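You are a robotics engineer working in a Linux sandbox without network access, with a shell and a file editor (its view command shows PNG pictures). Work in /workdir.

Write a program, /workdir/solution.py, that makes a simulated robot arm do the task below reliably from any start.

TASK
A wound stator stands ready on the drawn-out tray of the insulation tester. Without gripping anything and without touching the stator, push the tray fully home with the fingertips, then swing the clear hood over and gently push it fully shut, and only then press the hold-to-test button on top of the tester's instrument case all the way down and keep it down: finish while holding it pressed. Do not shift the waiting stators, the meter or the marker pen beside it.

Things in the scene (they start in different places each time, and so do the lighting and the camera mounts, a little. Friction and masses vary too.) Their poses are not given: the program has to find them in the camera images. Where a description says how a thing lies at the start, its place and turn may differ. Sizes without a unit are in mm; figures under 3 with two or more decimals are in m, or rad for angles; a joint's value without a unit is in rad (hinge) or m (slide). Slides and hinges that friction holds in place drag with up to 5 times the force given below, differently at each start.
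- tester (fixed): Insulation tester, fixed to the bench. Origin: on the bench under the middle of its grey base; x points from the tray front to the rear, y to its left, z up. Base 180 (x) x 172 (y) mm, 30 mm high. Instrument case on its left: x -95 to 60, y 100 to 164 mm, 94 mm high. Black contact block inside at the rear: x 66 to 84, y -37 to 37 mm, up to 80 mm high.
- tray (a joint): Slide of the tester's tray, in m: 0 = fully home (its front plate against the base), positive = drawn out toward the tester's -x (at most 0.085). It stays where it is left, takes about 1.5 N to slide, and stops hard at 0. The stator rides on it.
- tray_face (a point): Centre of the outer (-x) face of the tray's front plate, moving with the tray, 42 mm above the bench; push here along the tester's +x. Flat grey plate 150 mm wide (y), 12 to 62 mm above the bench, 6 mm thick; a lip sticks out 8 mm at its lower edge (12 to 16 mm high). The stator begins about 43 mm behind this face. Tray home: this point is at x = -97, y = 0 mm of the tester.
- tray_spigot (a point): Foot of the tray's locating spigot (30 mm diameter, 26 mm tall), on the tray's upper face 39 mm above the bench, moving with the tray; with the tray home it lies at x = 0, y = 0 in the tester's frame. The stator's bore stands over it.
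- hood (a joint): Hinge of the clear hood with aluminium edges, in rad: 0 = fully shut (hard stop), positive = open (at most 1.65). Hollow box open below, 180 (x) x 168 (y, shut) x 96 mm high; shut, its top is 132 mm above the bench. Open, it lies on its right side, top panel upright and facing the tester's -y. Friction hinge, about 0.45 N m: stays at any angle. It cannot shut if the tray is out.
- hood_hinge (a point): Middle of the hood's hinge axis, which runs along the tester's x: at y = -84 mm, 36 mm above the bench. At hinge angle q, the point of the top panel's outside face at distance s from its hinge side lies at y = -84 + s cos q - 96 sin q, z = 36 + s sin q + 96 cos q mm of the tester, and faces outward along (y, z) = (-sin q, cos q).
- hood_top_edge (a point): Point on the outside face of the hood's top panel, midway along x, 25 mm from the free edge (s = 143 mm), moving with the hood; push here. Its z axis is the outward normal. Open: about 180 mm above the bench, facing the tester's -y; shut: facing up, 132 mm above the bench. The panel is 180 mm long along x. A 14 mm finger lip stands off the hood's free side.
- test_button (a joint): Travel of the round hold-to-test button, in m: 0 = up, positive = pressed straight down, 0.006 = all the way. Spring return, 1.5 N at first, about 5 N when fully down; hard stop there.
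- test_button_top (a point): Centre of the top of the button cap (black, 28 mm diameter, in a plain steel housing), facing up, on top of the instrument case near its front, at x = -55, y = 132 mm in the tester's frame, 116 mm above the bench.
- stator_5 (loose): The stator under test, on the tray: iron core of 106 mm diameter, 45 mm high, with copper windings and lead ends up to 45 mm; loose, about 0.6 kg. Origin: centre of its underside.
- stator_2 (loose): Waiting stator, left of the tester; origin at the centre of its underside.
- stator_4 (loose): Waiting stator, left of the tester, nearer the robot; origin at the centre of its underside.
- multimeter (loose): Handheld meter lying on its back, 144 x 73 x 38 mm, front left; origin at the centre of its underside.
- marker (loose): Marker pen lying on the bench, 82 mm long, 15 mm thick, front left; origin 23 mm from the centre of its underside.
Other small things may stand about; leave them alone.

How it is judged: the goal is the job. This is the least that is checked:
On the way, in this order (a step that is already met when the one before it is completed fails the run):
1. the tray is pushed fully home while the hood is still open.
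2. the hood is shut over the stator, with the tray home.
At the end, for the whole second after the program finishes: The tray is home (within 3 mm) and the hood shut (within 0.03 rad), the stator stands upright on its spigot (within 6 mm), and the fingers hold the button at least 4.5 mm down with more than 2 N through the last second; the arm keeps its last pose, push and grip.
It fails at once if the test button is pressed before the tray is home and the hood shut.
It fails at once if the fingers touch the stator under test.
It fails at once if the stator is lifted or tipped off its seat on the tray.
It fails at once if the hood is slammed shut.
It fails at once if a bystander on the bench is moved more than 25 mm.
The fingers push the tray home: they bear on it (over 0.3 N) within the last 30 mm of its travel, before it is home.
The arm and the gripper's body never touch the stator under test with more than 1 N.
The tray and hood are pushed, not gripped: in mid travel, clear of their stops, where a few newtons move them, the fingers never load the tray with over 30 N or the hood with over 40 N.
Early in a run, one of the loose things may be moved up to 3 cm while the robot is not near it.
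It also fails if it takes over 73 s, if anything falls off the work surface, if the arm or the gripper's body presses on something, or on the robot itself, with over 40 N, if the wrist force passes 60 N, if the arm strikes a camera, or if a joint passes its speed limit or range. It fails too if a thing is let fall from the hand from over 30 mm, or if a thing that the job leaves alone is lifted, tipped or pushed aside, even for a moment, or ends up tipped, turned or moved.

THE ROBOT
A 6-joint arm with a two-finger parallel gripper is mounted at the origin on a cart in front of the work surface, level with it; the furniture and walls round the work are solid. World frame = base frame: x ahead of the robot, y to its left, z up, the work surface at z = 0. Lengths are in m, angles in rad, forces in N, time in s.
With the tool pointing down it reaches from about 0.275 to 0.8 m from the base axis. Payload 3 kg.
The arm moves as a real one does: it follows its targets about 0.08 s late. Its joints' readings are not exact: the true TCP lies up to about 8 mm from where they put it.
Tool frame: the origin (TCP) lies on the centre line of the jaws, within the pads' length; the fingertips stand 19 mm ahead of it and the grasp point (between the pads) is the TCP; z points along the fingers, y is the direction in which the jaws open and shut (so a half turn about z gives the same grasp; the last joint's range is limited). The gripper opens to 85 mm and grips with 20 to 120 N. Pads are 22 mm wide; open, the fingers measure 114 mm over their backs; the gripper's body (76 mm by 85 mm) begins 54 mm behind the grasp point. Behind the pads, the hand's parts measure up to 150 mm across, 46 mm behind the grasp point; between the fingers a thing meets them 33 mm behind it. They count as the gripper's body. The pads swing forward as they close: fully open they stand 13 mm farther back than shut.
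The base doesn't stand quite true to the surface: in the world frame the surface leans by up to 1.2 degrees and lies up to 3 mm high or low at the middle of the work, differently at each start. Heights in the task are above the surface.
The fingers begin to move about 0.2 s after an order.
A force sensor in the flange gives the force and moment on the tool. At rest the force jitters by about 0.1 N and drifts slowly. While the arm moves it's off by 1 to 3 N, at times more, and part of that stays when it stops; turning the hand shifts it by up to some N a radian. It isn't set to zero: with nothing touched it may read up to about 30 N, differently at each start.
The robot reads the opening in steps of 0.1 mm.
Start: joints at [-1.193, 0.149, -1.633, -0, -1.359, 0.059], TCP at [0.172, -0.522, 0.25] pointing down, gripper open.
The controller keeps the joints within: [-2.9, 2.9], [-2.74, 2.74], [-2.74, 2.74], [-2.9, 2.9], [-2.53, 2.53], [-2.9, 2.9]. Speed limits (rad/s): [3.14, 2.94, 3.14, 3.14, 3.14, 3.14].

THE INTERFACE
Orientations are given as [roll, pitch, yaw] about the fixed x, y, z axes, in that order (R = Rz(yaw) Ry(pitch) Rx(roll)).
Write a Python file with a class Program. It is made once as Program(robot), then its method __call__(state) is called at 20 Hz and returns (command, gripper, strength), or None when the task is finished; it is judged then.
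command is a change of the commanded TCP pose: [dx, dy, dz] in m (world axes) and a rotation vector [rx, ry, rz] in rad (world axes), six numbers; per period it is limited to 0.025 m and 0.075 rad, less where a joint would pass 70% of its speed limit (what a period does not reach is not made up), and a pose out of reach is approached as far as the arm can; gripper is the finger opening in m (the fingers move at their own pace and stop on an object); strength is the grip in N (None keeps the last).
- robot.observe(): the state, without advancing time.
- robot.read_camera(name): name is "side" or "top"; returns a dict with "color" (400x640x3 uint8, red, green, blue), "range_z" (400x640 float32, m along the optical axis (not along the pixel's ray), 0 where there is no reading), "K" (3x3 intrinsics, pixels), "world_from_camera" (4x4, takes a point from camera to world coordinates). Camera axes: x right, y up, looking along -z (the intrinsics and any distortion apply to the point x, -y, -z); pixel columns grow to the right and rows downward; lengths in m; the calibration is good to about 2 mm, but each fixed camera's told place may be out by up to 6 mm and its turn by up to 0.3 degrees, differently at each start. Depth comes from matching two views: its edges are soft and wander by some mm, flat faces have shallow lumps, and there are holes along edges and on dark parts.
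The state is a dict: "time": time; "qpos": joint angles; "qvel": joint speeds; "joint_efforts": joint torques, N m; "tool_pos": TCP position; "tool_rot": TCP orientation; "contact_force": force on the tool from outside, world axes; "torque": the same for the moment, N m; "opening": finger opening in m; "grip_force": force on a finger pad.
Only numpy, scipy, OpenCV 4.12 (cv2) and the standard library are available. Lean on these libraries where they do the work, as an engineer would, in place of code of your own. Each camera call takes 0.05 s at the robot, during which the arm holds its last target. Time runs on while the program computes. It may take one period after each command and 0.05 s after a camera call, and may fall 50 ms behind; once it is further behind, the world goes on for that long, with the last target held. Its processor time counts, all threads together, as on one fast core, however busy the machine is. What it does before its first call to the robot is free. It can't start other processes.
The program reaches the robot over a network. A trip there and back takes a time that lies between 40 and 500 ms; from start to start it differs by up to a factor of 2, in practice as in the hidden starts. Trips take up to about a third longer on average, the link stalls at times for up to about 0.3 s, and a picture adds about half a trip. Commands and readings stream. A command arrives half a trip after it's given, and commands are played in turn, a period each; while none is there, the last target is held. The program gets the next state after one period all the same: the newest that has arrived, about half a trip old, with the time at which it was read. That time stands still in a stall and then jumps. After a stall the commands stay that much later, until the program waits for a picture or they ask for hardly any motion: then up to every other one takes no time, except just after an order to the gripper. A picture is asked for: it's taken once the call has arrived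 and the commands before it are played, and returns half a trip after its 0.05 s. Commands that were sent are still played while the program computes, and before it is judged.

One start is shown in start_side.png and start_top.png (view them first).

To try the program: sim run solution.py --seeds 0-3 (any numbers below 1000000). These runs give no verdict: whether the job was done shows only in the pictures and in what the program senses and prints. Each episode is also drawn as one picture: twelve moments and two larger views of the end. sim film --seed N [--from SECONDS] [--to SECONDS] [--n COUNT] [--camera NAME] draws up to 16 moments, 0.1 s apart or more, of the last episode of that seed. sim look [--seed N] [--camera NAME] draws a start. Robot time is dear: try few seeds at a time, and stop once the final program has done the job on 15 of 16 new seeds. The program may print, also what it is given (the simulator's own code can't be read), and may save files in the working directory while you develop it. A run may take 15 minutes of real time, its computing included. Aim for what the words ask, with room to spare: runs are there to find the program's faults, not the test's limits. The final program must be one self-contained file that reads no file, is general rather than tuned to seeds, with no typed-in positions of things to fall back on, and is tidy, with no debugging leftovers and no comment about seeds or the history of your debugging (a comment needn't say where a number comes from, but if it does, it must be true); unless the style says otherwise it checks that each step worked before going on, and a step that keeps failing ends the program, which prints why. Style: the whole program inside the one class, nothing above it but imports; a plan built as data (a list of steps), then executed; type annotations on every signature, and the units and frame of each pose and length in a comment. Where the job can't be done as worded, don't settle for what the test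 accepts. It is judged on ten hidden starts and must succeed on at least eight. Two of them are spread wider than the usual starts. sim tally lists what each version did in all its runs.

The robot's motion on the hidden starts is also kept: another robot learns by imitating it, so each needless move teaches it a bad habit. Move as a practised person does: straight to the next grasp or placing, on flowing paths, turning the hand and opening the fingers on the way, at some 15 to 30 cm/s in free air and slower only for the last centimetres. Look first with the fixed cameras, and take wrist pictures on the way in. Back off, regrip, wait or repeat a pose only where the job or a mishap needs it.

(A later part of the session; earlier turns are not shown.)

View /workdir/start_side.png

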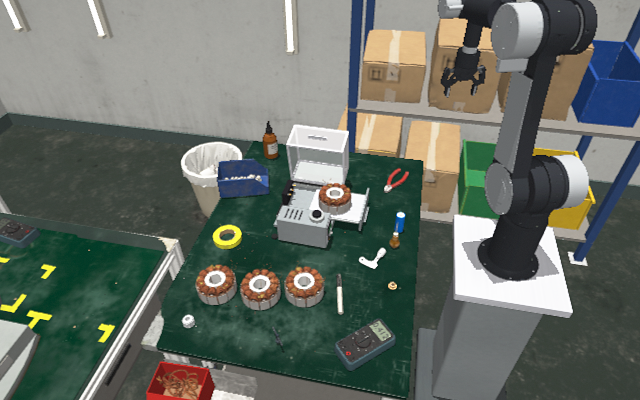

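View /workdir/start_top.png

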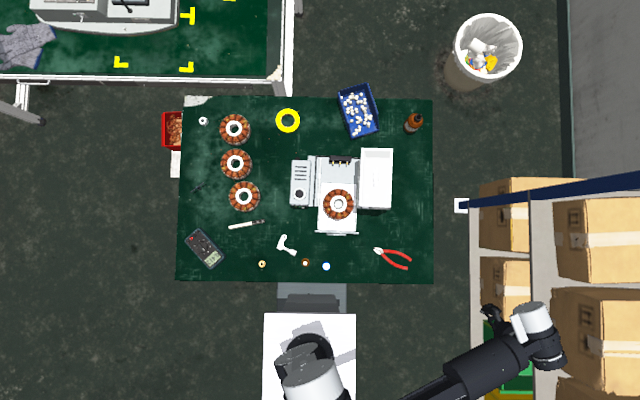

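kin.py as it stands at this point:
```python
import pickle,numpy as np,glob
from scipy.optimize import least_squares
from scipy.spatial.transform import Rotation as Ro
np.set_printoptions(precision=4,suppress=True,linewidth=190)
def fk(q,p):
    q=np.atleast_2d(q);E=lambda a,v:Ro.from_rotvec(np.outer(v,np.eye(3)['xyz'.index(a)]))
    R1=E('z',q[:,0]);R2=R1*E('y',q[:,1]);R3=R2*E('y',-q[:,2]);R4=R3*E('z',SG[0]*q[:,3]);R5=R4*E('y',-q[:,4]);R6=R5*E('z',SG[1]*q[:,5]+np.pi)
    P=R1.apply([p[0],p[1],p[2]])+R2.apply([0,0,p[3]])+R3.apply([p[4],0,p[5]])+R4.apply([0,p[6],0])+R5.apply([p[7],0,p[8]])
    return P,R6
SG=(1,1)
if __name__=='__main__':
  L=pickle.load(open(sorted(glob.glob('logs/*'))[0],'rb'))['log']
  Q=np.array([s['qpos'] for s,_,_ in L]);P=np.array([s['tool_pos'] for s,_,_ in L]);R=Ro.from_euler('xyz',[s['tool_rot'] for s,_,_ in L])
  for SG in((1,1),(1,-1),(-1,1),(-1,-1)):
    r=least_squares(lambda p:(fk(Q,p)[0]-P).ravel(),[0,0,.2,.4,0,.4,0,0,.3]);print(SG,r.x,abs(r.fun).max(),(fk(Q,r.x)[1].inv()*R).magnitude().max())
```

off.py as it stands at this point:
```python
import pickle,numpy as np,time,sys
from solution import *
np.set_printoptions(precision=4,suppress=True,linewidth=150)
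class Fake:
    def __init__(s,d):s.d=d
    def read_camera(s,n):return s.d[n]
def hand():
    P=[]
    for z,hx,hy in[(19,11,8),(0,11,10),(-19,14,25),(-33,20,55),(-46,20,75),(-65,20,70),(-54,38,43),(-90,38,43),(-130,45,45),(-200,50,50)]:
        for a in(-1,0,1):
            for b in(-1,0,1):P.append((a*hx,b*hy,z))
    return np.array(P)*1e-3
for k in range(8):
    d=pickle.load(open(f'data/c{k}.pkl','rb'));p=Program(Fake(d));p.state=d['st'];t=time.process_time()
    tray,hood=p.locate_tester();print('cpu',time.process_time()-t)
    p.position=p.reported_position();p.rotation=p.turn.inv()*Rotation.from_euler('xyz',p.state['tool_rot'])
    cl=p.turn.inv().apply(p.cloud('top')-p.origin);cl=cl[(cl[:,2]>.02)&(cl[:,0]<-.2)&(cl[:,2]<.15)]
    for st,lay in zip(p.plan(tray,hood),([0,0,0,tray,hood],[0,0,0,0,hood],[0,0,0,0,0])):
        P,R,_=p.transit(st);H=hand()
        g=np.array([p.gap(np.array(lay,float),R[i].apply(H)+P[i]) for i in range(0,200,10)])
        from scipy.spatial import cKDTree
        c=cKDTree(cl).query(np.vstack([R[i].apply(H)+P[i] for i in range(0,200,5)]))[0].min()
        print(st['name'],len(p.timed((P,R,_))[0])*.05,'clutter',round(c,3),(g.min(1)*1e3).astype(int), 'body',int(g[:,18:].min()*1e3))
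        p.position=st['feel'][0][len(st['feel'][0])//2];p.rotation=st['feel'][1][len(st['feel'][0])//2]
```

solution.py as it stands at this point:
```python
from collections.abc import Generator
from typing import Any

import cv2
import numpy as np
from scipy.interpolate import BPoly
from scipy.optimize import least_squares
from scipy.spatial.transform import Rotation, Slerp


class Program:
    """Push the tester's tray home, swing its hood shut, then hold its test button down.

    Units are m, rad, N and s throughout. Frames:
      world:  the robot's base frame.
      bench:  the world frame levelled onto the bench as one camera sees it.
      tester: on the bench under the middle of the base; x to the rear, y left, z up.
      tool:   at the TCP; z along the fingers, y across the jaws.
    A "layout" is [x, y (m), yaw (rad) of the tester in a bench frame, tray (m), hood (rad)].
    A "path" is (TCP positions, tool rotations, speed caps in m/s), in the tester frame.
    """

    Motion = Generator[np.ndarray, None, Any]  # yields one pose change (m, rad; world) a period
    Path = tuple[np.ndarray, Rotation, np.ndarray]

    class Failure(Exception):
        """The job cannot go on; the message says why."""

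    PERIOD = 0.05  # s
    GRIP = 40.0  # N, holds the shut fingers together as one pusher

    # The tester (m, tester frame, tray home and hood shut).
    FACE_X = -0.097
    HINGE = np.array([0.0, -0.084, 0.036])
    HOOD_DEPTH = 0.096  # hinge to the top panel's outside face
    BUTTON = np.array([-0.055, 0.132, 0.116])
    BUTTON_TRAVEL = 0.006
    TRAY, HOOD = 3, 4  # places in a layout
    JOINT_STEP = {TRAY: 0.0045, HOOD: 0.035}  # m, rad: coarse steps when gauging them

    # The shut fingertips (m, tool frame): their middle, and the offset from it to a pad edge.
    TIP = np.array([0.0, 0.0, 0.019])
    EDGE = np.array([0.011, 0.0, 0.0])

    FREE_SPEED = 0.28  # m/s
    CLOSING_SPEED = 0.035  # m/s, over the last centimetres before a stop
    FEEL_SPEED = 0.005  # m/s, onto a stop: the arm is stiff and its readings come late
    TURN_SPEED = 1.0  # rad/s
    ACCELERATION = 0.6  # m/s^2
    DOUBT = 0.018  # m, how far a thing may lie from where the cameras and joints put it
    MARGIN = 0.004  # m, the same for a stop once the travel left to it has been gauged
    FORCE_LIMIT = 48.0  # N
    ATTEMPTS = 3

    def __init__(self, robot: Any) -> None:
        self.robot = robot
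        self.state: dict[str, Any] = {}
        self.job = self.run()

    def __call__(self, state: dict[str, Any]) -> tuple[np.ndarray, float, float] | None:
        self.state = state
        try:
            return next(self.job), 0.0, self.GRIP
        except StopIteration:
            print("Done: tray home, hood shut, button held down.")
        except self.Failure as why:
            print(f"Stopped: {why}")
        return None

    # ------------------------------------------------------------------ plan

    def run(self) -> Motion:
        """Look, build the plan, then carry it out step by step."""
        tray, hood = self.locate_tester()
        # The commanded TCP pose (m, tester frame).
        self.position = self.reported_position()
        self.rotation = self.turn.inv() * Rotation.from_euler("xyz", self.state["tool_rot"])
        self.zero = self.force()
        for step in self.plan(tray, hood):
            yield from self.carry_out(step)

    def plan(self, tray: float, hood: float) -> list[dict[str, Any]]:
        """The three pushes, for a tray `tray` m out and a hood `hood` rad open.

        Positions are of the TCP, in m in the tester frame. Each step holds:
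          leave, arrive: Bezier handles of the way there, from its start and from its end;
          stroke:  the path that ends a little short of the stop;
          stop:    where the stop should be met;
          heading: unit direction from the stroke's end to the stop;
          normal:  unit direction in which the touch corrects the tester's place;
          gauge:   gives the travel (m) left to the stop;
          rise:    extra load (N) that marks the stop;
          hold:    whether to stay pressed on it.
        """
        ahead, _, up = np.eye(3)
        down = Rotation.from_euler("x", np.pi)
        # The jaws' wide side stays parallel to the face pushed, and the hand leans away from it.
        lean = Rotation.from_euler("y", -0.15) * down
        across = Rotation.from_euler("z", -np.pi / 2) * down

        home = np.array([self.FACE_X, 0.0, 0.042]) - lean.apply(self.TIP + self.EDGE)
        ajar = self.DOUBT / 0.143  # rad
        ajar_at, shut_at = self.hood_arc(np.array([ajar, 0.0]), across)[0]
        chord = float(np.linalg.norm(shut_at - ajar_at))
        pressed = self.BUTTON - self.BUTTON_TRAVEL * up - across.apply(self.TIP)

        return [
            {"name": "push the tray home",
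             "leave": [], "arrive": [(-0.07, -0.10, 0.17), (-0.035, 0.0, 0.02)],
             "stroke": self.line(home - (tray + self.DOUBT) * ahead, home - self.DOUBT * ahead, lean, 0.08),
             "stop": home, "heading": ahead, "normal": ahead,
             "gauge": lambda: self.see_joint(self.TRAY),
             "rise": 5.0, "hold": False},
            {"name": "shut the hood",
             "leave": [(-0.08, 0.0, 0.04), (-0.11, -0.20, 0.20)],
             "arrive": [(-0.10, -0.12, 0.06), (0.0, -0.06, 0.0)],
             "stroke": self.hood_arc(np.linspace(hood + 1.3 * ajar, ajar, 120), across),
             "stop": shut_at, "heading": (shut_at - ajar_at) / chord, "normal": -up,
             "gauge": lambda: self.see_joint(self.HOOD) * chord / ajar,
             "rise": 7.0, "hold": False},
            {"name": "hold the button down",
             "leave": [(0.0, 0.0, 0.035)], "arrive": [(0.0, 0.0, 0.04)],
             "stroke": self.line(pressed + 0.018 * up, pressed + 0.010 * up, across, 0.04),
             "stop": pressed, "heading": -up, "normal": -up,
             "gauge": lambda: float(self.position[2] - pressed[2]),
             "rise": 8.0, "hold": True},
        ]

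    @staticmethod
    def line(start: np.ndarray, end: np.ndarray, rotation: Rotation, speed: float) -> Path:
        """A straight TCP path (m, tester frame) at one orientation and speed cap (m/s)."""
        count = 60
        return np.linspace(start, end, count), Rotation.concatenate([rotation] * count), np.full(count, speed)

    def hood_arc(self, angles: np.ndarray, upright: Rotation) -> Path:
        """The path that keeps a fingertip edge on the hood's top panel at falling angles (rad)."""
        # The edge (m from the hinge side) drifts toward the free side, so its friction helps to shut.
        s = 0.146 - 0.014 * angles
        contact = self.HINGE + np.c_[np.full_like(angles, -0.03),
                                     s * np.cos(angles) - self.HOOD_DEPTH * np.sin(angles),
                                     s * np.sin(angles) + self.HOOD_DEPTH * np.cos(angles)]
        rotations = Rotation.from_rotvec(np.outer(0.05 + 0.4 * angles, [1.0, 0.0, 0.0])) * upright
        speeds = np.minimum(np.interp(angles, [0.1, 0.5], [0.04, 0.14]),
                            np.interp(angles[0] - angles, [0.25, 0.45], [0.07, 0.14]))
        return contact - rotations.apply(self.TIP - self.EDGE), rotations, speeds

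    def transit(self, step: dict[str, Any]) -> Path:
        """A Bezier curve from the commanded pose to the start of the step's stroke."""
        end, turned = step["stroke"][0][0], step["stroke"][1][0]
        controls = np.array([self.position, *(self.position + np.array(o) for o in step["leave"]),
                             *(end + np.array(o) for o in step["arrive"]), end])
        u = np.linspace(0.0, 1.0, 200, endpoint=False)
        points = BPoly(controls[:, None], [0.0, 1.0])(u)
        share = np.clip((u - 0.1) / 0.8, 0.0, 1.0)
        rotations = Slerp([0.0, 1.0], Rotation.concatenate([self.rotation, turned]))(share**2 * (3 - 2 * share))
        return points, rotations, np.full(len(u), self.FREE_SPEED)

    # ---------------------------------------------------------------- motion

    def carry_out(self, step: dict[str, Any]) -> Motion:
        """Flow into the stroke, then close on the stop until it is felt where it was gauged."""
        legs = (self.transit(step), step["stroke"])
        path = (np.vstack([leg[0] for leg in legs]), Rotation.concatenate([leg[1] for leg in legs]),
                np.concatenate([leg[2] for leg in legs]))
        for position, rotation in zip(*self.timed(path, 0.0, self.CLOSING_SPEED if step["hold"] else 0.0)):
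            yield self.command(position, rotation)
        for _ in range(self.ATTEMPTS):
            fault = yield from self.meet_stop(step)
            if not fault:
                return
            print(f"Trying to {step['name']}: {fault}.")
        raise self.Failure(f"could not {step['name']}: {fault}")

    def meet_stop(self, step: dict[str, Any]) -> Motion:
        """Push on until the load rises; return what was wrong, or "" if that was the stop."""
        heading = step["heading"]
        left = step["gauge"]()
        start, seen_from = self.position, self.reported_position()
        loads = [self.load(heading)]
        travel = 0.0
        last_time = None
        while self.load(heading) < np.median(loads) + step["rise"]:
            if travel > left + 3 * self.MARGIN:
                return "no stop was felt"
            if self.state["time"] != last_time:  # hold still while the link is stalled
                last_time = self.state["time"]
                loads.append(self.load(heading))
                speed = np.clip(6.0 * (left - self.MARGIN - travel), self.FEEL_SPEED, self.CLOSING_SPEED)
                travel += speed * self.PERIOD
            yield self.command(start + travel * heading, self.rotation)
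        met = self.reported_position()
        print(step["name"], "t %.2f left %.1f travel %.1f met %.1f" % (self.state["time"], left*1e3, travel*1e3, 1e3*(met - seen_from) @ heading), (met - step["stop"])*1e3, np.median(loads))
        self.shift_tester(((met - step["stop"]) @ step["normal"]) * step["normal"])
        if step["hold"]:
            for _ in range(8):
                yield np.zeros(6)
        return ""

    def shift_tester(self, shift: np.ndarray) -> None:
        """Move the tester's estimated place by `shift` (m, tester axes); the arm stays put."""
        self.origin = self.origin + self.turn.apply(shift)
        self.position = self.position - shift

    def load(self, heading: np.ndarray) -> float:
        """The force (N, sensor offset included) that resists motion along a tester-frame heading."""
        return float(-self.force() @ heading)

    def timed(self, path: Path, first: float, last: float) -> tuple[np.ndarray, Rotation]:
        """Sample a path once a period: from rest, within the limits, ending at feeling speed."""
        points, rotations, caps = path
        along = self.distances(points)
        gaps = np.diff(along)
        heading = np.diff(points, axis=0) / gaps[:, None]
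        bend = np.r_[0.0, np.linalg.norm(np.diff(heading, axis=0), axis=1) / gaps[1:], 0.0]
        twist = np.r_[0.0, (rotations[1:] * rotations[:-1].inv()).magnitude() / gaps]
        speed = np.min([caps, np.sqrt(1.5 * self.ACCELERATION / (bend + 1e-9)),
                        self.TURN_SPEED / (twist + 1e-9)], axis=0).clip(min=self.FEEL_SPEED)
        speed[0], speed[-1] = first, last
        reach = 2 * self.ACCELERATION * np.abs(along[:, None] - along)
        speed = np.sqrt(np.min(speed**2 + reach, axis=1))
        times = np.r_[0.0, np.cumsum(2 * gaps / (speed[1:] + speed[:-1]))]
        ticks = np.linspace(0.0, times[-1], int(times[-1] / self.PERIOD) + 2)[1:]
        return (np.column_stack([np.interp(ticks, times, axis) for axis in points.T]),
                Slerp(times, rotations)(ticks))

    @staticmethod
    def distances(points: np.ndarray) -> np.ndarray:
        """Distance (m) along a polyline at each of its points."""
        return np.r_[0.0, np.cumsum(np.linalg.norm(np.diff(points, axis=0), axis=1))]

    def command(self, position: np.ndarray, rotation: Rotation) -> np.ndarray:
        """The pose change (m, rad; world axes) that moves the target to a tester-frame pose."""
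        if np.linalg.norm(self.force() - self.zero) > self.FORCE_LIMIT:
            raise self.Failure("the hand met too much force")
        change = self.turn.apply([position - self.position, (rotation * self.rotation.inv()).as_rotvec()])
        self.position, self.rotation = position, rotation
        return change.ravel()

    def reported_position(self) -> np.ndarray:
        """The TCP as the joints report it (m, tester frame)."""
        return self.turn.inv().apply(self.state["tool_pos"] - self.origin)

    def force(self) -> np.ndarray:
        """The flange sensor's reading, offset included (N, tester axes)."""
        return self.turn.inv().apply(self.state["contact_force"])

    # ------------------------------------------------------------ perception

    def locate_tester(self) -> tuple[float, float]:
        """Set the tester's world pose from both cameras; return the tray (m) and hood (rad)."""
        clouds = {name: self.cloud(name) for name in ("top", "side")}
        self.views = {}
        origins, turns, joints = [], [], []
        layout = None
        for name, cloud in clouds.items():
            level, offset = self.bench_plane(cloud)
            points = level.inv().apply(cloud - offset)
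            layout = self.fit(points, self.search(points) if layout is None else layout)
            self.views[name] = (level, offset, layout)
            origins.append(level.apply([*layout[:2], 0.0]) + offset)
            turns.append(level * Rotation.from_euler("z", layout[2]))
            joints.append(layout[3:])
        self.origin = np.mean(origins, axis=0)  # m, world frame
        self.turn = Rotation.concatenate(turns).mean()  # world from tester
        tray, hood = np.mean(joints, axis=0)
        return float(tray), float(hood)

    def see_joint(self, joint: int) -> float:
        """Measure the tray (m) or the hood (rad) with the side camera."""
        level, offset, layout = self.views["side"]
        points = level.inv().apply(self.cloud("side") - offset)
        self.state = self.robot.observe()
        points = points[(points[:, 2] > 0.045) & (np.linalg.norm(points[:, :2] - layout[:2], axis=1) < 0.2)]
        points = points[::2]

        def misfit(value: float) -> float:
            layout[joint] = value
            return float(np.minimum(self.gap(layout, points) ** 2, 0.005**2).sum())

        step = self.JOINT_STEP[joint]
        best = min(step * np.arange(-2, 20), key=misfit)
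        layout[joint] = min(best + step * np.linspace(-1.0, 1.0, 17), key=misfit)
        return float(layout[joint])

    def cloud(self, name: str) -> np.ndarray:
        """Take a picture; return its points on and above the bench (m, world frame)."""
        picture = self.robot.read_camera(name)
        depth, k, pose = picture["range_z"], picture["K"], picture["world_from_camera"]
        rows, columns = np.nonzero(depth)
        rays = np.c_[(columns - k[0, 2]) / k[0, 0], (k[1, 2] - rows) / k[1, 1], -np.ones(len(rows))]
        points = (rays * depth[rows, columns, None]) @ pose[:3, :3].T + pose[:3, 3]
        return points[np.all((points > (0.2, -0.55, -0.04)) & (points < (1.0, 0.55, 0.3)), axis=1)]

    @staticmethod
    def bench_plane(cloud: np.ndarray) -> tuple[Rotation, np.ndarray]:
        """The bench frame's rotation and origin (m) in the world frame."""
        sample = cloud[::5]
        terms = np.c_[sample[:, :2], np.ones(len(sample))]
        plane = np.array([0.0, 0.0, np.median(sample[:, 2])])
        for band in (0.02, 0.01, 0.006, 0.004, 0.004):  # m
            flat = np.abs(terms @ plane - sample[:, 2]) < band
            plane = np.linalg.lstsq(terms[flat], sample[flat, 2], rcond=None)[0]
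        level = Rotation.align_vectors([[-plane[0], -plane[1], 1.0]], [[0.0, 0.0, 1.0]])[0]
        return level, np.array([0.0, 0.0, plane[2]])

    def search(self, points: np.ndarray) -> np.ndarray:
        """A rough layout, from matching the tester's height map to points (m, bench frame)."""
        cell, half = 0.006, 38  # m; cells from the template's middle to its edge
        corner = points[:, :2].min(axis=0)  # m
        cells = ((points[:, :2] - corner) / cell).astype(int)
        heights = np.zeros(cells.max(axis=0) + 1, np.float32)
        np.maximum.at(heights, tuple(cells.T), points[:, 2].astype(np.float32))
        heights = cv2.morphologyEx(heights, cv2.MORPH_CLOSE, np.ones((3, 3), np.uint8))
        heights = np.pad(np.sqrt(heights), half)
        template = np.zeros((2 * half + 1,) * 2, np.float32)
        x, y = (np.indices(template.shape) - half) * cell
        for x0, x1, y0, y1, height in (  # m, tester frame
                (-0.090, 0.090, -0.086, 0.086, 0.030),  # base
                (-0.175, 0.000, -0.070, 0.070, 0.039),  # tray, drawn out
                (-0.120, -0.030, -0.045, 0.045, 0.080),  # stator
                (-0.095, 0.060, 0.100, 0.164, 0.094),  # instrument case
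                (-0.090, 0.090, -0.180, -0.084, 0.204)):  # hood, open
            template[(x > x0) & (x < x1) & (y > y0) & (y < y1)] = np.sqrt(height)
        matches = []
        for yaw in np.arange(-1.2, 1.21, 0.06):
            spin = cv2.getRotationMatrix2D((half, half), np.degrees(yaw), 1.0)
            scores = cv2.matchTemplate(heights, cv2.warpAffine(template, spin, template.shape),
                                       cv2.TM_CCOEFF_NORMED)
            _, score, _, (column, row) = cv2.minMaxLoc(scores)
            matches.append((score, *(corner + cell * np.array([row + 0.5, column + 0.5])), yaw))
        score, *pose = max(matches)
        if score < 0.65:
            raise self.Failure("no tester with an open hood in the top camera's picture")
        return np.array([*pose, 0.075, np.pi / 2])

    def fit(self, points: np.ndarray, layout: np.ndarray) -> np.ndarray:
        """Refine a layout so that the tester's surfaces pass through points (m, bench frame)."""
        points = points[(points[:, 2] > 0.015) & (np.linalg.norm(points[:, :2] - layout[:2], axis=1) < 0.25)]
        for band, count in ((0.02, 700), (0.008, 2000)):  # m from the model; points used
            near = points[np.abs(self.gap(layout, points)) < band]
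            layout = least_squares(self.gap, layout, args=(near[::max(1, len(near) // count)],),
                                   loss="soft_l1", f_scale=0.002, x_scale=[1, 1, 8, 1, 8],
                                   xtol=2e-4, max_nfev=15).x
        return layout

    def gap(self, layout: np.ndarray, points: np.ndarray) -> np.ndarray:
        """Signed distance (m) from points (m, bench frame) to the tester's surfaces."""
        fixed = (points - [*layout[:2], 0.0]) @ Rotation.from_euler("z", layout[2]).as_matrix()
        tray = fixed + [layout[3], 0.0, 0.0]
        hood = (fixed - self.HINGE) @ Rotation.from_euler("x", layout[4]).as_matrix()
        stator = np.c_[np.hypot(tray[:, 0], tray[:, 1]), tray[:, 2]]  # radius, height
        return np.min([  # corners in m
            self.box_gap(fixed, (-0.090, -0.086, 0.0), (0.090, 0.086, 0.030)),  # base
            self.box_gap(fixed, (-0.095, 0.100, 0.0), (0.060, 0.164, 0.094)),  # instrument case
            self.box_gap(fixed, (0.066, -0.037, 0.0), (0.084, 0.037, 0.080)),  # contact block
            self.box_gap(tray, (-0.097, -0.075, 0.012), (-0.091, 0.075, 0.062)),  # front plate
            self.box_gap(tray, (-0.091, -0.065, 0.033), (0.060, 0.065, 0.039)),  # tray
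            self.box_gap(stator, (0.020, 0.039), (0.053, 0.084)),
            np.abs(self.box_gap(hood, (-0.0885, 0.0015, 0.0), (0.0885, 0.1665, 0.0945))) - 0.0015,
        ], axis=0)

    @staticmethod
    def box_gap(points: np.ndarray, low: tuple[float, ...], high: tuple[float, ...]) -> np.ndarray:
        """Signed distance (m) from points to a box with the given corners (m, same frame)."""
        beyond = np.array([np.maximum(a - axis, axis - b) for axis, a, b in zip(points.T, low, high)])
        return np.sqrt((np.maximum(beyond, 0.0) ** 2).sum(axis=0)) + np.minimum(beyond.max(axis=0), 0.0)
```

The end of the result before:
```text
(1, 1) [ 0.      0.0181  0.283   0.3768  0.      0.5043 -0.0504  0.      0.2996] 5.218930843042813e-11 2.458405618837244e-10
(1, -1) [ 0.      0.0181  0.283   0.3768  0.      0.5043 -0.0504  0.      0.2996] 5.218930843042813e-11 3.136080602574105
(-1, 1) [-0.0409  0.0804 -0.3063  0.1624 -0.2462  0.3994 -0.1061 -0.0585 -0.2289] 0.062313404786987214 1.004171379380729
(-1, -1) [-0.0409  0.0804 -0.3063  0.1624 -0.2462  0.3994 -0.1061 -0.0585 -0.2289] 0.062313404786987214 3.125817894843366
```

```bash
cd /workdir; cat > ed.py <<'E'
s=open('solution.py').read()
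a=s.index('    FREE_SPEED'); b=s.index('    def __init__')
s=s[:a]+'''    FREE_SPEED = 0.28  # m/s
    CLOSING_SPEED = 0.035  # m/s, over the last centimetres before a stop
    FEEL_SPEED = 0.005  # m/s, onto a stop: the arm is stiff and its readings come late
    TURN_SPEED = 1.25  # rad/s
    ACCELERATION = 0.6  # m/s^2
    DOUBT = 0.020  # m, how far a thing may lie from where the cameras and joints put it
    FORCE_LIMIT = 48.0  # N
    ATTEMPTS = 3

'''+s[b:]
a=s.index('    def plan('); b=s.index('    def transit(')
s=s[:a]+'''    def plan(self, tray: float, hood: float) -> list[dict[str, Any]]:
        """The three pushes, for a tray `tray` m out and a hood `hood` rad open.

        Positions are of the TCP; they and all offsets are in m in the tester frame. A step holds:
          leave, arrive: Bezier handles of the way there, from its start and from its end;
          stroke:     the path that ends a little short of the stop;
          end_speed:  m/s at the stroke's end (0 where a picture is taken there);
          stop:       where the stop should be met;
          heading:    unit direction from the stroke's end to the stop;
          normal:     unit direction in which the touch corrects the tester's place;
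          gauge:      gives the travel (m) left to the stop;
          creep:      m before the gauged stop from which to move at feeling speed;
          tolerance:  m by which the stop felt may differ from the stop gauged;
          rise:       extra load (N) that marks the stop;
          hold:       s for which that load must then last.
        """
        ahead, _, up = np.eye(3)
        down = Rotation.from_euler("x", np.pi)
        # The jaws' wide side stays parallel to the face pushed, and the hand leans away from it.
        lean = Rotation.from_euler("y", -0.15) * down
        across = Rotation.from_euler("z", -np.pi / 2) * down

        home = self.TRAY_FACE - lean.apply(self.TIP + self.EDGE)
        ajar = self.DOUBT / self.HOOD_LEVER  # rad
        ajar_at, shut_at = self.hood_arc(np.array([ajar, 0.0]), across)[0]
        chord = float(np.linalg.norm(shut_at - ajar_at))
        pressed = self.BUTTON - self.BUTTON_TRAVEL * up - across.apply(self.TIP)

        return [
            {"name": "push the tray home",
             "leave": [], "arrive": [(-0.06, -0.09, 0.18), (-0.025, 0.0, 0.02)],
             "stroke": self.line(home - (tray + self.DOUBT) * ahead, home - self.DOUBT * ahead, lean, 0.09),
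             "end_speed": 0.0, "stop": home, "heading": ahead, "normal": ahead,
             "gauge": lambda: self.see_joint(self.TRAY),
             "creep": 0.005, "tolerance": 0.006, "rise": 5.0, "hold": 0.0},
            {"name": "shut the hood",
             "leave": [(-0.08, 0.0, 0.04), (-0.11, -0.20, 0.18)],
             "arrive": [(-0.09, -0.11, 0.05), (0.0, -0.05, -0.015)],
             "stroke": self.hood_arc(np.linspace(hood + ajar, ajar, 120), across),
             "end_speed": 0.0, "stop": shut_at, "heading": (shut_at - ajar_at) / chord, "normal": -up,
             "gauge": lambda: self.see_joint(self.HOOD) * chord / ajar,
             "creep": 0.005, "tolerance": 0.007, "rise": 7.0, "hold": 0.0},
            {"name": "hold the button down",
             "leave": [(0.0, 0.0, 0.035)], "arrive": [(0.0, 0.0, 0.04)],
             "stroke": self.line(pressed + 0.018 * up, pressed + 0.011 * up, across, self.CLOSING_SPEED),
             "end_speed": self.CLOSING_SPEED, "stop": pressed, "heading": -up, "normal": -up,
             "gauge": lambda: float(self.position[2] - pressed[2]),
             "creep": 0.001, "tolerance": 0.004, "rise": 8.0, "hold": 0.4},
        ]

    def line(self, start: np.ndarray, end: np.ndarray, rotation: Rotation, speed: float) -> Path:
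        """A straight TCP path (m, tester frame) that eases from `speed` (m/s) to closing speed."""
        points = np.linspace(start, end, 60)
        speeds = np.interp(np.linalg.norm(points - end, axis=1), [0.004, 0.02], [self.CLOSING_SPEED, speed])
        return points, Rotation.concatenate([rotation] * len(points)), speeds

    def hood_arc(self, angles: np.ndarray, upright: Rotation) -> Path:
        """The path that keeps a fingertip edge on the hood's top panel at falling angles (rad)."""
        # The edge (m from the hinge side) drifts toward the free side, so its friction helps to shut.
        s = self.HOOD_LEVER - 0.014 * angles
        contact = self.HINGE + np.c_[np.full_like(angles, -0.04),
                                     s * np.cos(angles) - self.HOOD_DEPTH * np.sin(angles),
                                     s * np.sin(angles) + self.HOOD_DEPTH * np.cos(angles)]
        # Behind the open hood the hand leans away from the panel, and toward the robot for reach.
        rotations = Rotation.from_euler("yx", np.c_[-0.15 * angles, 0.05 + 0.4 * angles]) * upright
        speeds = np.minimum(np.interp(angles, [0.17, 0.5], [self.CLOSING_SPEED, 0.15]),
                            np.interp(angles[0] - angles, [0.25, 0.45], [0.07, 0.15]))
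        return contact - rotations.apply(self.TIP - self.EDGE), rotations, speeds

'''+s[b:]
a=s.index('    def carry_out('); b=s.index('    def shift_tester(')
s=s[:a]+'''    def carry_out(self, step: dict[str, Any]) -> Motion:
        """Flow into the stroke, then close on the stop until it is felt where it was gauged."""
        points, rotations, caps = zip(self.transit(step), step["stroke"])
        path = (np.vstack(points), Rotation.concatenate(rotations), np.concatenate(caps))
        loads = []
        for position, rotation in zip(*self.timed(path, step["end_speed"])):
            yield self.command(position, rotation)
            loads.append(self.load(step["heading"]))
        drag = float(np.median(loads[-6:]))
        for attempt in range(self.ATTEMPTS):
            fault = yield from self.meet_stop(step, drag + step["rise"] * (1.0 + 0.6 * attempt))
            if not fault:
                normal = step["normal"]
                print(step["name"], "err", 1e3 * (self.reported_position() - step["stop"]) @ normal, "drag", drag + self.zero @ step["heading"])
                self.shift_tester(((self.reported_position() - step["stop"]) @ normal) * normal)
                return
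            print(f"Trying to {step['name']}: {fault}.")
        raise self.Failure(f"could not {step['name']}: {fault}")

    def meet_stop(self, step: dict[str, Any], firm: float) -> Motion:
        """Push on until the load reaches `firm` (N); return what was wrong, or "" at the stop."""
        heading, tolerance = step["heading"], step["tolerance"]
        left = step["gauge"]()  # m
        start, travel, last_time = self.position, 0.0, None
        while self.load(heading) < firm:
            if travel > left + 2 * tolerance:
                return "no stop was felt"
            if self.state["time"] != last_time:  # hold still while the link is stalled
                last_time = self.state["time"]
                speed = np.clip(8.0 * (left - step["creep"] - travel), self.FEEL_SPEED, self.CLOSING_SPEED)
                travel += speed * self.PERIOD
            yield self.command(start + travel * heading, self.rotation)
        for _ in range(round(step["hold"] / self.PERIOD)):
            yield self.command(self.position, self.rotation)
        miss = (self.reported_position() - start) @ heading - left  # m
        print("t %.2f left %.1f travel %.1f miss %.1f over %.1f" % (self.state["time"], left * 1e3, travel * 1e3, miss * 1e3, self.load(heading) - firm))
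        if abs(miss) > tolerance:
            return f"the hand stopped {1000 * miss:+.0f} mm from the stop"
        if self.load(heading) < firm - 1.0:
            return "the push did not last"
        return ""

'''+s[b:]
s=s.replace('def timed(self, path: Path, first: float, last: float)','def timed(self, path: Path, end_speed: float)').replace('= first, last','= 0.0, end_speed').replace("from rest, within the limits, ending at feeling speed.","from rest to `end_speed` (m/s), within the limits.")
s=s.replace('''    FACE_X = -0.097
''','''    TRAY_FACE = np.array([-0.097, 0.0, 0.042])
''').replace('''    BUTTON = ''','''    HOOD_LEVER = 0.146  # along that face, from its hinge side to where it is pushed shut
    BUTTON = ''')
open('solution.py','w').write(s)
E
python3 ed.py
cat > off.py <<'E'
import pickle,numpy as np,itertools
from solution import *
from kin import fk
from scipy.spatial import cKDTree
KP=[0,.0181,.283,.3768,0,.5043,-.0504,0,.2996]
class Fake:
    def __init__(s,d):s.d=d
    def read_camera(s,n):return s.d[n]
H=np.array([(a*hx,b*hy,z) for z,hx,hy in[(19,11,8),(0,11,10),(-19,14,25),(-33,20,55),(-46,20,75),(-65,20,70),(-54,38,43),(-90,38,43),(-130,45,45),(-200,50,50)] for a in(-1,0,1) for b in(-1,0,1)])*1e-3
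def ik(q,P,R):
    for _ in range(3):
        Q=np.vstack([q,q+1e-6*np.eye(6)]);p,r=fk(Q,KP);J=np.c_[p[1:]-p[0],(r[1:]*r[0].inv()).as_rotvec()].T/1e-6
        e=np.r_[P-p[0],(R*r[0].inv()).as_rotvec()];q=q+np.linalg.solve(J.T@J+1e-5*np.eye(6),J.T@e)
    return q,np.abs(e).max()
d=pickle.load(open('data/c1.pkl','rb'));p=Program(Fake(d));p.state=d['st'];p.locate_tester()
W=p.cloud('top');L=p.turn.inv().apply(W-p.origin);W=W[(W[:,2]>.02)&(W[:,2]<.2)&~((abs(L[:,0]+.035)<.17)&(abs(L[:,1]+.02)<.22))&(W[:,0]>.25)];T=cKDTree(W);print('tallest',W[W[:,2].argmax()])
for x,y,yaw in itertools.product((.56,.69),(-.24,-.07,.1),(-.45,.45)):
    p.origin=np.array([x,y,0]);p.turn=Rotation.from_euler('z',yaw);tray,hood=.085,1.65
    p.position=p.reported_position();p.rotation=p.turn.inv()*Rotation.from_euler('xyz',p.state['tool_rot']);q=d['st']['qpos'];Q=[q];E=0;out=[]
    for st,lay in zip(p.plan(tray,hood),([0,0,0,tray,hood],[0,0,0,0,hood],[0,0,0,0,0])):
        P,R,C=p.transit(st)
        g=np.array([p.gap(np.array(lay,float),R[i].apply(H)+P[i]) for i in range(0,200,5)])
        S=st['stroke'];P,R=p.timed((np.vstack([P,S[0]]),Rotation.concatenate([R,S[1]]),np.r_[C,S[2]]),st['end_speed'])
        P=p.turn.apply(P)+p.origin;R=p.turn*R
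        c=T.query(np.vstack([R[i].apply(H)+P[i] for i in range(len(P))]))[0].min()
        for i in range(len(P)):q,e=ik(q,P[i],R[i]);Q.append(q);E=max(E,e)
        out.append('%.1fs clut %d tip %d body %d rot %.3f'%(len(P)*.05,c*1e3,g[8:].min()*1e3,g[:,18:].min()*1e3,(R[1:]*R[:-1].inv()).magnitude().max()))
        p.position=st['stop'];p.rotation=S[1][-1]
    Q=np.array(Q);print(x,y,yaw,' | '.join(out),'\n     err %.4f'%E,'q3',Q[:,2].min().round(2),Q[:,2].max().round(2),'absmax',abs(Q).max(0).round(2),'v',(abs(np.diff(Q,axis=0)).max(0)*20).round(1))
E
OMP_NUM_THREADS=1 python3 off.py
```

```text
tallest [ 0.8492 -0.3425  0.1469]
0.56 -0.24 -0.45 3.4s clut 48 tip 21 body 31 rot 0.052 | 5.4s clut 112 tip 20 body 15 rot 0.063 | 1.1s clut 198 tip 15 body 35 rot 0.019 
     err 0.0000 q3 -2.38 -1.47 absmax [1.19 0.56 2.38 0.77 1.51 1.91] v [0.9 0.9 1.  0.6 0.7 0.9]
0.56 -0.24 0.45 3.4s clut 83 tip 21 body 31 rot 0.062 | 5.4s clut 82 tip 20 body 15 rot 0.063 | 1.1s clut 145 tip 15 body 35 rot 0.019 
     err 2.7329 q3 -87.89 35.99 absmax [ 74.05  39.74  87.89 122.29 115.83 321.24] v [ 960.2  983.9 2401.5 2362.3 1390.  2631.9]
0.56 -0.07 -0.45 3.9s clut 4 tip 21 body 31 rot 0.047 | 5.4s clut 48 tip 20 body 15 rot 0.063 | 1.1s clut 140 tip 15 body 35 rot 0.019 
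     err 0.0000 q3 -2.46 -1.63 absmax [1.19 0.58 2.46 0.84 1.37 2.2 ] v [1.3 0.9 0.9 0.7 0.8 0.7]
0.56 -0.07 0.45 3.6s clut 49 tip 21 body 31 rot 0.063 | 5.4s clut 73 tip 20 body 15 rot 0.063 | 1.1s clut 121 tip 15 body 35 rot 0.019 
     err 0.0000 q3 -2.28 -0.58 absmax [1.19 1.11 2.28 0.61 1.99 1.25] v [0.6 0.9 1.2 0.6 1.  1.3]
0.56 0.1 -0.45 4.5s clut 55 tip 21 body 31 rot 0.043 | 5.4s clut 51 tip 20 body 15 rot 0.063 | 1.1s clut 62 tip 15 body 35 rot 0.019 
     err 0.0000 q3 -2.43 -1.54 absmax [1.19 0.71 2.43 0.93 1.43 2.48] v [1.3 1.  0.7 0.8 0.7 0.9]
0.56 0.1 0.45 4.0s clut 14 tip 21 body 31 rot 0.063 | 5.4s clut 72 tip 20 body 15 rot 0.063 | 1.1s clut 96 tip 15 body 35 rot 0.019 
     err 0.0000 q3 -2.42 -1.11 absmax [1.19 0.79 2.42 0.67 1.73 1.59] v [0.7 0.9 1.  0.6 0.8 1.1]
0.69 -0.24 -0.45 3.6s clut 140 tip 21 body 31 rot 0.048 | 5.4s clut 88 tip 20 body 15 rot 0.063 | 1.1s clut 120 tip 15 body 35 rot 0.019 
     err 0.0000 q3 -2.07 -1.22 absmax [1.19 0.7  2.07 0.81 1.47 1.93] v [0.8 0.8 1.1 0.6 0.7 0.9]
0.69 -0.24 0.45 3.6s clut 51 tip 21 body 31 rot 0.062 | 5.4s clut 78 tip 20 body 15 rot 0.063 | 1.1s clut 161 tip 15 body 35 rot 0.019 
     err 2.8571 q3 -205.54 2.61 absmax [ 88.7  168.94 205.54 106.6  104.23 484.04] v [1329.  1833.8 3127.8 3040.4 1327.9 3005.3]
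0.69 -0.07 -0.45 4.0s clut 95 tip 21 body 31 rot 0.045 | 5.4s clut 142 tip 20 body 15 rot 0.063 | 1.1s clut 137 tip 15 body 35 rot 0.019 
     err 0.0000 q3 -2.16 -1.24 absmax [1.19 0.62 2.16 0.89 1.36 2.17] v [0.9 0.8 1.  0.7 0.6 0.7]
0.69 -0.07 0.45 3.8s clut 122 tip 21 body 31 rot 0.063 | 5.4s clut 30 tip 20 body 15 rot 0.063 | 1.1s clut 185 tip 15 body 35 rot 0.019 
     err 2.3503 q3 -1.97 36.07 absmax [29.72 27.59 36.07 75.15 15.75 34.36] v [ 558.7  384.4  583.2 1242.8  137.3  483.2]
0.69 0.1 -0.45 4.6s clut 13 tip 21 body 31 rot 0.041 | 5.4s clut 33 tip 20 body 15 rot 0.063 | 1.1s clut 59 tip 15 body 35 rot 0.019 
     err 0.0000 q3 -2.22 -1.09 absmax [1.19 0.72 2.22 0.98 1.36 2.4 ] v [0.9 0.8 0.8 0.8 0.5 0.8]
0.69 0.1 0.45 4.2s clut 103 tip 21 body 31 rot 0.063 | 5.4s clut 80 tip 20 body 15 rot 0.063 | 1.1s clut 63 tip 15 body 35 rot 0.019 
     err 0.0000 q3 -2.09 -0.46 absmax [1.19 1.18 2.09 0.72 1.89 1.5 ] v [0.6 0.8 1.1 0.6 1.  1.3]
```

```bash
cd /workdir; cat > ed.py <<'E'
s=open('solution.py').read()
a=s.index('    def hood_arc('); b=s.index('    def transit(')
s=s[:a]+'''    def hood_arc(self, angles: np.ndarray, upright: Rotation) -> Path:
        """The path that keeps a fingertip edge on the hood's top panel at falling angles (rad)."""
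        # The edge (m from the hinge side) drifts toward the free side, so its friction helps to shut.
        s = self.HOOD_LEVER - 0.014 * angles
        y = s * np.cos(angles) - self.HOOD_DEPTH * np.sin(angles)
        z = s * np.sin(angles) + self.HOOD_DEPTH * np.cos(angles)
        # The hand leans away from the open panel. The farther off that is, the nearer its front
        # end it is pushed and the more the hand leans toward the robot, to stay within reach.
        for x, lean in np.linspace((-0.03, 0.0), (-0.07, 0.36), 9):  # m; rad for each rad of the hood
            rotations = Rotation.from_euler("yx", np.c_[-lean * angles, 0.05 + 0.4 * angles]) * upright
            points = self.HINGE + np.c_[np.full_like(y, x), y, z] - rotations.apply(self.TIP - self.EDGE)
            wrists = self.origin + self.turn.apply(points + rotations.apply(self.WRIST))
            if np.linalg.norm(wrists - self.SHOULDER, axis=1).max() < self.REACH:
                break
        speeds = np.minimum(np.interp(angles, [0.17, 0.5], [self.CLOSING_SPEED, 0.15]),
                            np.interp(angles[0] - angles, [0.25, 0.45], [0.07, 0.15]))
        return points, rotations, speeds

'''+s[b:]
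s=s.replace('''        ajar_at, shut_at = self.hood_arc(np.array([ajar, 0.0]), across)[0]
''','''        swing = self.hood_arc(np.r_[np.linspace(hood + ajar, ajar, 120), 0.0], across)
        ajar_at, shut_at = swing[0][-2:]
''').replace('''self.hood_arc(np.linspace(hood + ajar, ajar, 120), across),''','''tuple(part[:-1] for part in swing),''')
s=s.replace('''    FREE_SPEED =''','''    # The arm (m): the wrist in the tool frame, the shoulder in the world frame, and the most
    # that is asked for between them.
    WRIST = np.array([0.0, 0.0, -0.30])
    SHOULDER = np.array([0.0, 0.0, 0.283])
    REACH = 0.83

    FREE_SPEED =''',1)
open('solution.py','w').write(s)
E
python3 ed.py
sed -i 's/itertools.product((.56,.69),(-.24,-.07,.1),(-.45,.45))/list(itertools.product((.56,.66,.69),(-.24,-.18,-.07),(.25,.45)))+[(.62,-.1,0)]/; s/p.position=st\[.stop.\];/p.position=st["stop"];out.append("x%.3f"%p.position[0]);/' off.py; OMP_NUM_THREADS=1 python3 off.py | sed 's/clut/c/g'
```

```text
tallest [ 0.8492 -0.3425  0.1469]
0.56 -0.24 0.25 3.2s c 100 tip 21 body 31 rot 0.063 | x-0.111 | 5.4s c 98 tip 19 body 15 rot 0.063 | x-0.060 | 1.1s c 147 tip 15 body 34 rot 0.019 | x-0.055 
     err 0.0000 q3 -2.13 -0.36 absmax [1.19 1.24 2.13 0.75 2.02 1.13] v [0.6 0.9 1.3 0.6 1.  1.4]
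0.56 -0.24 0.45 3.4s c 83 tip 21 body 31 rot 0.062 | x-0.111 | 5.5s c 82 tip 18 body 15 rot 0.063 | x-0.070 | 1.1s c 145 tip 14 body 35 rot 0.020 | x-0.055 
     err 0.2268 q3 -1.99 1.97 absmax [1.19 2.45 1.99 1.03 2.7  1.33] v [ 0.6 25.4 44.6 10.3 13.4 18.1]
0.56 -0.18 0.25 3.3s c 103 tip 21 body 31 rot 0.063 | x-0.111 | 5.4s c 89 tip 20 body 15 rot 0.063 | x-0.050 | 1.1s c 132 tip 15 body 35 rot 0.019 | x-0.055 
     err 0.0000 q3 -2.23 -0.56 absmax [1.19 1.13 2.23 0.65 1.97 1.25] v [0.6 0.9 1.2 0.6 1.  1.3]
0.56 -0.18 0.45 3.4s c 113 tip 21 body 31 rot 0.063 | x-0.111 | 5.4s c 102 tip 19 body 15 rot 0.063 | x-0.065 | 1.1s c 121 tip 15 body 34 rot 0.020 | x-0.055 
     err 0.0000 q3 -2.11 -0.28 absmax [1.19 1.29 2.11 0.78 2.07 1.23] v [0.6 0.9 1.3 0.7 1.1 1.5]
0.56 -0.07 0.25 3.6s c 24 tip 21 body 31 rot 0.063 | x-0.111 | 5.3s c 71 tip 17 body 15 rot 0.063 | x-0.030 | 1.1s c 134 tip 15 body 35 rot 0.018 | x-0.055 
     err 0.0000 q3 -2.39 -0.67 absmax [1.19 1.07 2.39 0.5  2.01 1.48] v [0.6 0.9 1.2 0.6 0.9 1.4]
0.56 -0.07 0.45 3.6s c 49 tip 21 body 31 rot 0.063 | x-0.111 | 5.4s c 73 tip 20 body 15 rot 0.063 | x-0.045 | 1.1s c 121 tip 15 body 35 rot 0.019 | x-0.055 
     err 0.0000 q3 -2.28 -0.56 absmax [1.19 1.12 2.28 0.59 2.01 1.25] v [0.6 0.9 1.2 0.6 1.  1.4]
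0.66 -0.24 0.25 3.4s c 82 tip 21 body 31 rot 0.062 | x-0.111 | 5.5s c 92 tip 18 body 15 rot 0.063 | x-0.070 | 1.1s c 186 tip 14 body 35 rot 0.020 | x-0.055 
     err 0.0151 q3 -1.92 1.64 absmax [1.19 2.29 1.92 1.05 2.53 1.22] v [ 0.6  7.4 12.7  2.5  3.2  5.7]
0.66 -0.24 0.45 3.5s c 53 tip 21 body 31 rot 0.063 | x-0.111 | 5.5s c 74 tip 18 body 15 rot 0.063 | x-0.070 | 1.1s c 179 tip 14 body 35 rot 0.020 | x-0.055 
     err 2.9429 q3 -2.81 49.34 absmax [ 38.95 104.86  49.34  92.82  60.55 134.75] v [ 627.3 1681.8  665.5 1117.4  958.4 1418.1]
0.66 -0.18 0.25 3.5s c 117 tip 21 body 31 rot 0.063 | x-0.111 | 5.4s c 90 tip 19 body 15 rot 0.063 | x-0.065 | 1.1s c 200 tip 15 body 34 rot 0.020 | x-0.055 
     err 0.0000 q3 -2.02 -0.43 absmax [1.19 1.2  2.02 0.85 1.9  1.26] v [0.6 0.8 1.2 0.6 1.  1.3]
0.66 -0.18 0.45 3.6s c 90 tip 21 body 31 rot 0.062 | x-0.111 | 5.5s c 80 tip 18 body 15 rot 0.063 | x-0.070 | 1.1s c 190 tip 14 body 35 rot 0.020 | x-0.055 
     err 0.3322 q3 -1.89 1.73 absmax [1.19 2.33 1.89 0.99 2.58 1.11] v [ 0.6 13.6 26.8  3.8  9.5 10.3]
0.66 -0.07 0.25 3.7s c 78 tip 21 body 31 rot 0.062 | x-0.111 | 5.4s c 80 tip 20 body 15 rot 0.063 | x-0.045 | 1.1s c 168 tip 15 body 35 rot 0.019 | x-0.055 
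     err 0.0000 q3 -2.15 -0.51 absmax [1.19 1.16 2.15 0.68 1.92 1.45] v [0.6 0.8 1.1 0.6 1.  1.3]
0.66 -0.07 0.45 3.8s c 97 tip 21 body 31 rot 0.063 | x-0.111 | 5.4s c 74 tip 19 body 15 rot 0.063 | x-0.065 | 1.1s c 180 tip 15 body 34 rot 0.020 | x-0.055 
     err 0.0000 q3 -2.05 -0.43 absmax [1.19 1.2  2.05 0.84 1.92 1.22] v [0.6 0.8 1.2 0.6 1.  1.3]
0.69 -0.24 0.25 3.5s c 79 tip 21 body 31 rot 0.062 | x-0.111 | 5.5s c 89 tip 18 body 15 rot 0.063 | x-0.070 | 1.1s c 171 tip 14 body 35 rot 0.020 | x-0.055 
     err 0.0617 q3 -1.85 2.34 absmax [1.19 2.77 2.34 1.18 2.71 1.39] v [ 0.6 39.9 70.  11.7 20.9 25.5]
0.69 -0.24 0.45 3.6s c 51 tip 21 body 31 rot 0.062 | x-0.111 | 5.5s c 78 tip 18 body 15 rot 0.063 | x-0.070 | 1.1s c 163 tip 14 body 35 rot 0.020 | x-0.055 
     err 2.9819 q3 -10.21 118.51 absmax [ 98.53 118.97 118.51 136.69  23.39 155.13] v [1410.7  610.1 1099.9 2427.2  780.2 1916.7]
0.69 -0.18 0.25 3.6s c 113 tip 21 body 31 rot 0.062 | x-0.111 | 5.5s c 82 tip 18 body 15 rot 0.063 | x-0.070 | 1.1s c 185 tip 14 body 35 rot 0.020 | x-0.055 
     err 0.0000 q3 -1.94 -0.4 absmax [1.19 1.22 1.94 0.91 1.87 1.27] v [0.6 0.8 1.2 0.6 1.  1.2]
0.69 -0.18 0.45 3.7s c 92 tip 21 body 31 rot 0.063 | x-0.111 | 5.5s c 85 tip 18 body 15 rot 0.063 | x-0.070 | 1.1s c 189 tip 14 body 35 rot 0.020 | x-0.055 
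     err 2.9961 q3 -125.35 2.39 absmax [170.42  80.2  125.35 309.02  94.89 235.  ] v [1939.5  572.5 1017.8 2625.2  824.1 4223.2]
0.69 -0.07 0.25 3.8s c 105 tip 21 body 31 rot 0.062 | x-0.111 | 5.4s c 75 tip 20 body 15 rot 0.063 | x-0.055 | 1.1s c 172 tip 15 body 35 rot 0.019 | x-0.055 
     err 0.0000 q3 -2.07 -0.63 absmax [1.19 1.09 2.07 0.78 1.81 1.45] v [0.6 0.8 1.1 0.6 0.9 1.2]
0.69 -0.07 0.45 3.8s c 122 tip 21 body 31 rot 0.063 | x-0.111 | 5.5s c 72 tip 18 body 15 rot 0.063 | x-0.070 | 1.1s c 186 tip 14 body 35 rot 0.020 | x-0.055 
     err 0.0000 q3 -1.97 -0.36 absmax [1.19 1.24 1.97 0.9  1.91 1.22] v [0.6 0.8 1.2 0.6 1.  1.3]
0.62 -0.1 0 3.6s c 45 tip 21 body 31 rot 0.063 | x-0.111 | 5.3s c 108 tip 17 body 15 rot 0.063 | x-0.030 | 1.1s c 177 tip 15 body 35 rot 0.018 | x-0.055 
     err 0.0000 q3 -2.31 -0.78 absmax [1.19 1.   2.31 0.58 1.89 1.68] v [0.6 0.9 1.  0.6 0.9 1.3]
```

```bash
cd /workdir; cat > off2.py <<'E'
exec(open('off.py').read().split('d=pickle')[0])
H=np.array([(a*hx,b*hy,z) for z,hx,hy in[(19,11,8),(0,11,10),(-19,14,25),(-33,20,55),(-46,20,75),(-65,20,70),(-54,38,43),(-90,38,43),(-130,45,45),(-200,50,50)] for a in(-1,0,1) for b in np.linspace(-1,1,7)])*1e-3
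p=Program(None)
for lv,ar in [([(-0.08,0,0.04),(-0.11,-0.20,0.18)],[(-0.09,-0.11,0.05),(0,-0.05,-0.015)]),([(-0.08,0,0.04),(-0.12,-0.22,0.14)],[(-0.10,-0.06,0.0),(-0.01,-0.035,-0.012)]),([(-0.08,0,0.04),(-0.11,-0.25,0.12)],[(-0.11,-0.05,-0.01),(-0.015,-0.025,-0.012)])]:
  print(lv,ar)
  for x,y,yaw in((.62,-.05,0),(.66,-.18,.25),(.66,-.24,.25),(.66,-.18,.45)):
   for hood in(1.42,1.65):
    p.origin=np.array([x,y,0]);p.turn=Rotation.from_euler('z',yaw);pl=p.plan(.08,hood);p.position=pl[0]['stop'];p.rotation=pl[0]['stroke'][1][-1]
    st=pl[1];st['leave']=lv;st['arrive']=ar;P,R,C=p.transit(st);S=st['stroke']
    g=np.array([p.gap(np.array([0,0,0,0,hood]),R[i].apply(H)+P[i]) for i in range(0,200,10)])
    w=lambda P,R:np.linalg.norm(p.origin+p.turn.apply(P+R.apply(p.WRIST))-p.SHOULDER,axis=1).max().round(3)
    an=np.linspace(hood+.137,.137,120)
    gs=[int(1e3*p.gap(np.array([0,0,0,0,min(an[i],hood)]),S[1][i].apply(H)+S[0][i])[42:].min()) for i in range(0,120,10)]
    print(x,y,yaw,hood,w(P,R),w(S[0],S[1]),*(g.min(1)*1e3).astype(int),'|',*gs,'| ymin %.3f'%P[:,1].min())
E
python3 off2.py
```

```text
[(-0.08, 0, 0.04), (-0.11, -0.2, 0.18)] [(-0.09, -0.11, 0.05), (0, -0.05, -0.015)]
0.62 -0.05 0 1.42 0.752 0.743 0 17 26 37 44 43 39 33 26 19 31 40 56 61 63 62 58 50 40 28 | 41 26 26 27 29 31 32 34 35 36 36 37 | ymin -0.245
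0.62 -0.05 0 1.65 0.775 0.766 0 18 35 40 46 48 39 34 30 21 18 30 41 50 55 56 54 48 39 28 | 37 20 22 25 27 29 31 33 34 35 36 37 | ymin -0.268
0.66 -0.18 0.25 1.42 0.85 0.82 0 17 26 39 47 48 48 47 46 42 54 64 71 69 67 64 56 48 37 25 | 33 20 19 21 23 25 27 29 31 32 34 35 | ymin -0.244
0.66 -0.18 0.25 1.65 0.856 0.82 0 18 35 41 50 55 50 52 52 48 48 59 64 61 60 59 53 46 37 25 | 29 14 17 19 21 23 25 28 30 32 33 35 | ymin -0.266
0.66 -0.24 0.25 1.42 0.869 0.829 0 17 26 39 49 50 52 52 52 50 62 73 75 73 70 65 57 47 36 25 | 34 21 20 22 24 26 28 29 31 33 34 35 | ymin -0.244
0.66 -0.24 0.25 1.65 0.889 0.847 0 18 35 41 51 55 52 55 55 52 53 64 66 64 62 60 54 46 36 25 | 31 16 18 20 22 24 26 28 30 32 34 35 | ymin -0.266
0.66 -0.18 0.45 1.42 0.898 0.855 0 17 26 39 49 50 52 52 52 50 62 73 75 73 70 65 57 47 36 25 | 34 21 20 22 24 26 28 29 31 33 34 35 | ymin -0.244
0.66 -0.18 0.45 1.65 0.92 0.876 0 18 35 41 51 55 52 55 55 52 53 64 66 64 62 60 54 46 36 25 | 31 16 18 20 22 24 26 28 30 32 34 35 | ymin -0.266
[(-0.08, 0, 0.04), (-0.12, -0.22, 0.14)] [(-0.1, -0.06, 0.0), (-0.01, -0.035, -0.012)]
0.62 -0.05 0 1.42 0.744 0.743 0 17 27 39 47 47 43 36 26 11 8 15 34 43 42 43 41 37 31 24 | 41 26 26 27 29 31 32 34 35 36 36 37 | ymin -0.227
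0.62 -0.05 0 1.65 0.767 0.766 0 18 35 41 49 51 43 35 25 10 2 8 16 34 38 40 40 37 31 24 | 37 20 22 25 27 29 31 33 34 35 36 37 | ymin -0.251
0.66 -0.18 0.25 1.42 0.83 0.82 0 17 27 40 50 52 52 49 45 34 35 46 54 57 51 46 41 34 28 21 | 33 20 19 21 23 25 27 29 31 32 34 35 | ymin -0.226
0.66 -0.18 0.25 1.65 0.836 0.82 0 18 35 42 53 58 54 52 49 42 35 44 50 55 50 45 41 35 28 21 | 29 14 17 19 21 23 25 28 30 32 33 35 | ymin -0.249
0.66 -0.24 0.25 1.42 0.848 0.829 0 17 27 41 51 54 55 54 51 43 45 57 64 63 56 49 44 35 28 20 | 34 21 20 22 24 26 28 29 31 33 34 35 | ymin -0.226
0.66 -0.24 0.25 1.65 0.868 0.847 0 18 35 42 53 59 55 55 52 47 41 50 57 59 53 47 43 35 28 21 | 31 16 18 20 22 24 26 28 30 32 34 35 | ymin -0.248
0.66 -0.18 0.45 1.42 0.876 0.855 0 17 27 41 51 54 55 54 51 43 45 57 64 63 56 49 44 35 28 20 | 34 21 20 22 24 26 28 29 31 33 34 35 | ymin -0.226
0.66 -0.18 0.45 1.65 0.9 0.876 0 18 35 42 53 59 55 55 52 47 41 50 57 59 53 47 43 35 28 21 | 31 16 18 20 22 24 26 28 30 32 34 35 | ymin -0.248
[(-0.08, 0, 0.04), (-0.11, -0.25, 0.12)] [(-0.11, -0.05, -0.01), (-0.015, -0.025, -0.012)]
0.62 -0.05 0 1.42 0.743 0.743 0 16 26 38 46 44 41 35 25 11 9 14 32 43 39 38 36 32 27 21 | 41 26 26 27 29 31 32 34 35 36 36 37 | ymin -0.224
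0.62 -0.05 0 1.65 0.766 0.766 0 18 34 39 47 48 41 34 25 10 3 5 15 33 36 37 35 32 27 21 | 37 20 22 25 27 29 31 33 34 35 36 37 | ymin -0.247
0.66 -0.18 0.25 1.42 0.824 0.82 0 17 26 39 48 50 50 48 44 33 37 45 52 58 50 43 37 30 25 19 | 33 20 19 21 23 25 27 29 31 32 34 35 | ymin -0.223
0.66 -0.18 0.25 1.65 0.83 0.82 0 18 34 40 51 55 52 51 47 39 33 42 49 55 50 44 38 31 25 19 | 29 14 17 19 21 23 25 28 30 32 33 35 | ymin -0.245
0.66 -0.24 0.25 1.42 0.843 0.829 0 17 26 40 49 52 53 53 50 42 46 57 63 64 56 47 40 32 24 18 | 34 21 20 22 24 26 28 29 31 33 34 35 | ymin -0.222
0.66 -0.24 0.25 1.65 0.864 0.847 0 18 34 40 51 56 54 53 50 44 39 49 56 60 53 46 40 32 24 18 | 31 16 18 20 22 24 26 28 30 32 34 35 | ymin -0.244
0.66 -0.18 0.45 1.42 0.872 0.855 0 17 26 40 49 52 53 53 50 42 46 57 63 64 56 47 40 32 24 18 | 34 21 20 22 24 26 28 29 31 33 34 35 | ymin -0.222
0.66 -0.18 0.45 1.65 0.895 0.876 0 18 34 40 51 56 54 53 50 44 39 49 56 60 53 46 40 32 24 18 | 31 16 18 20 22 24 26 28 30 32 34 35 | ymin -0.244
```

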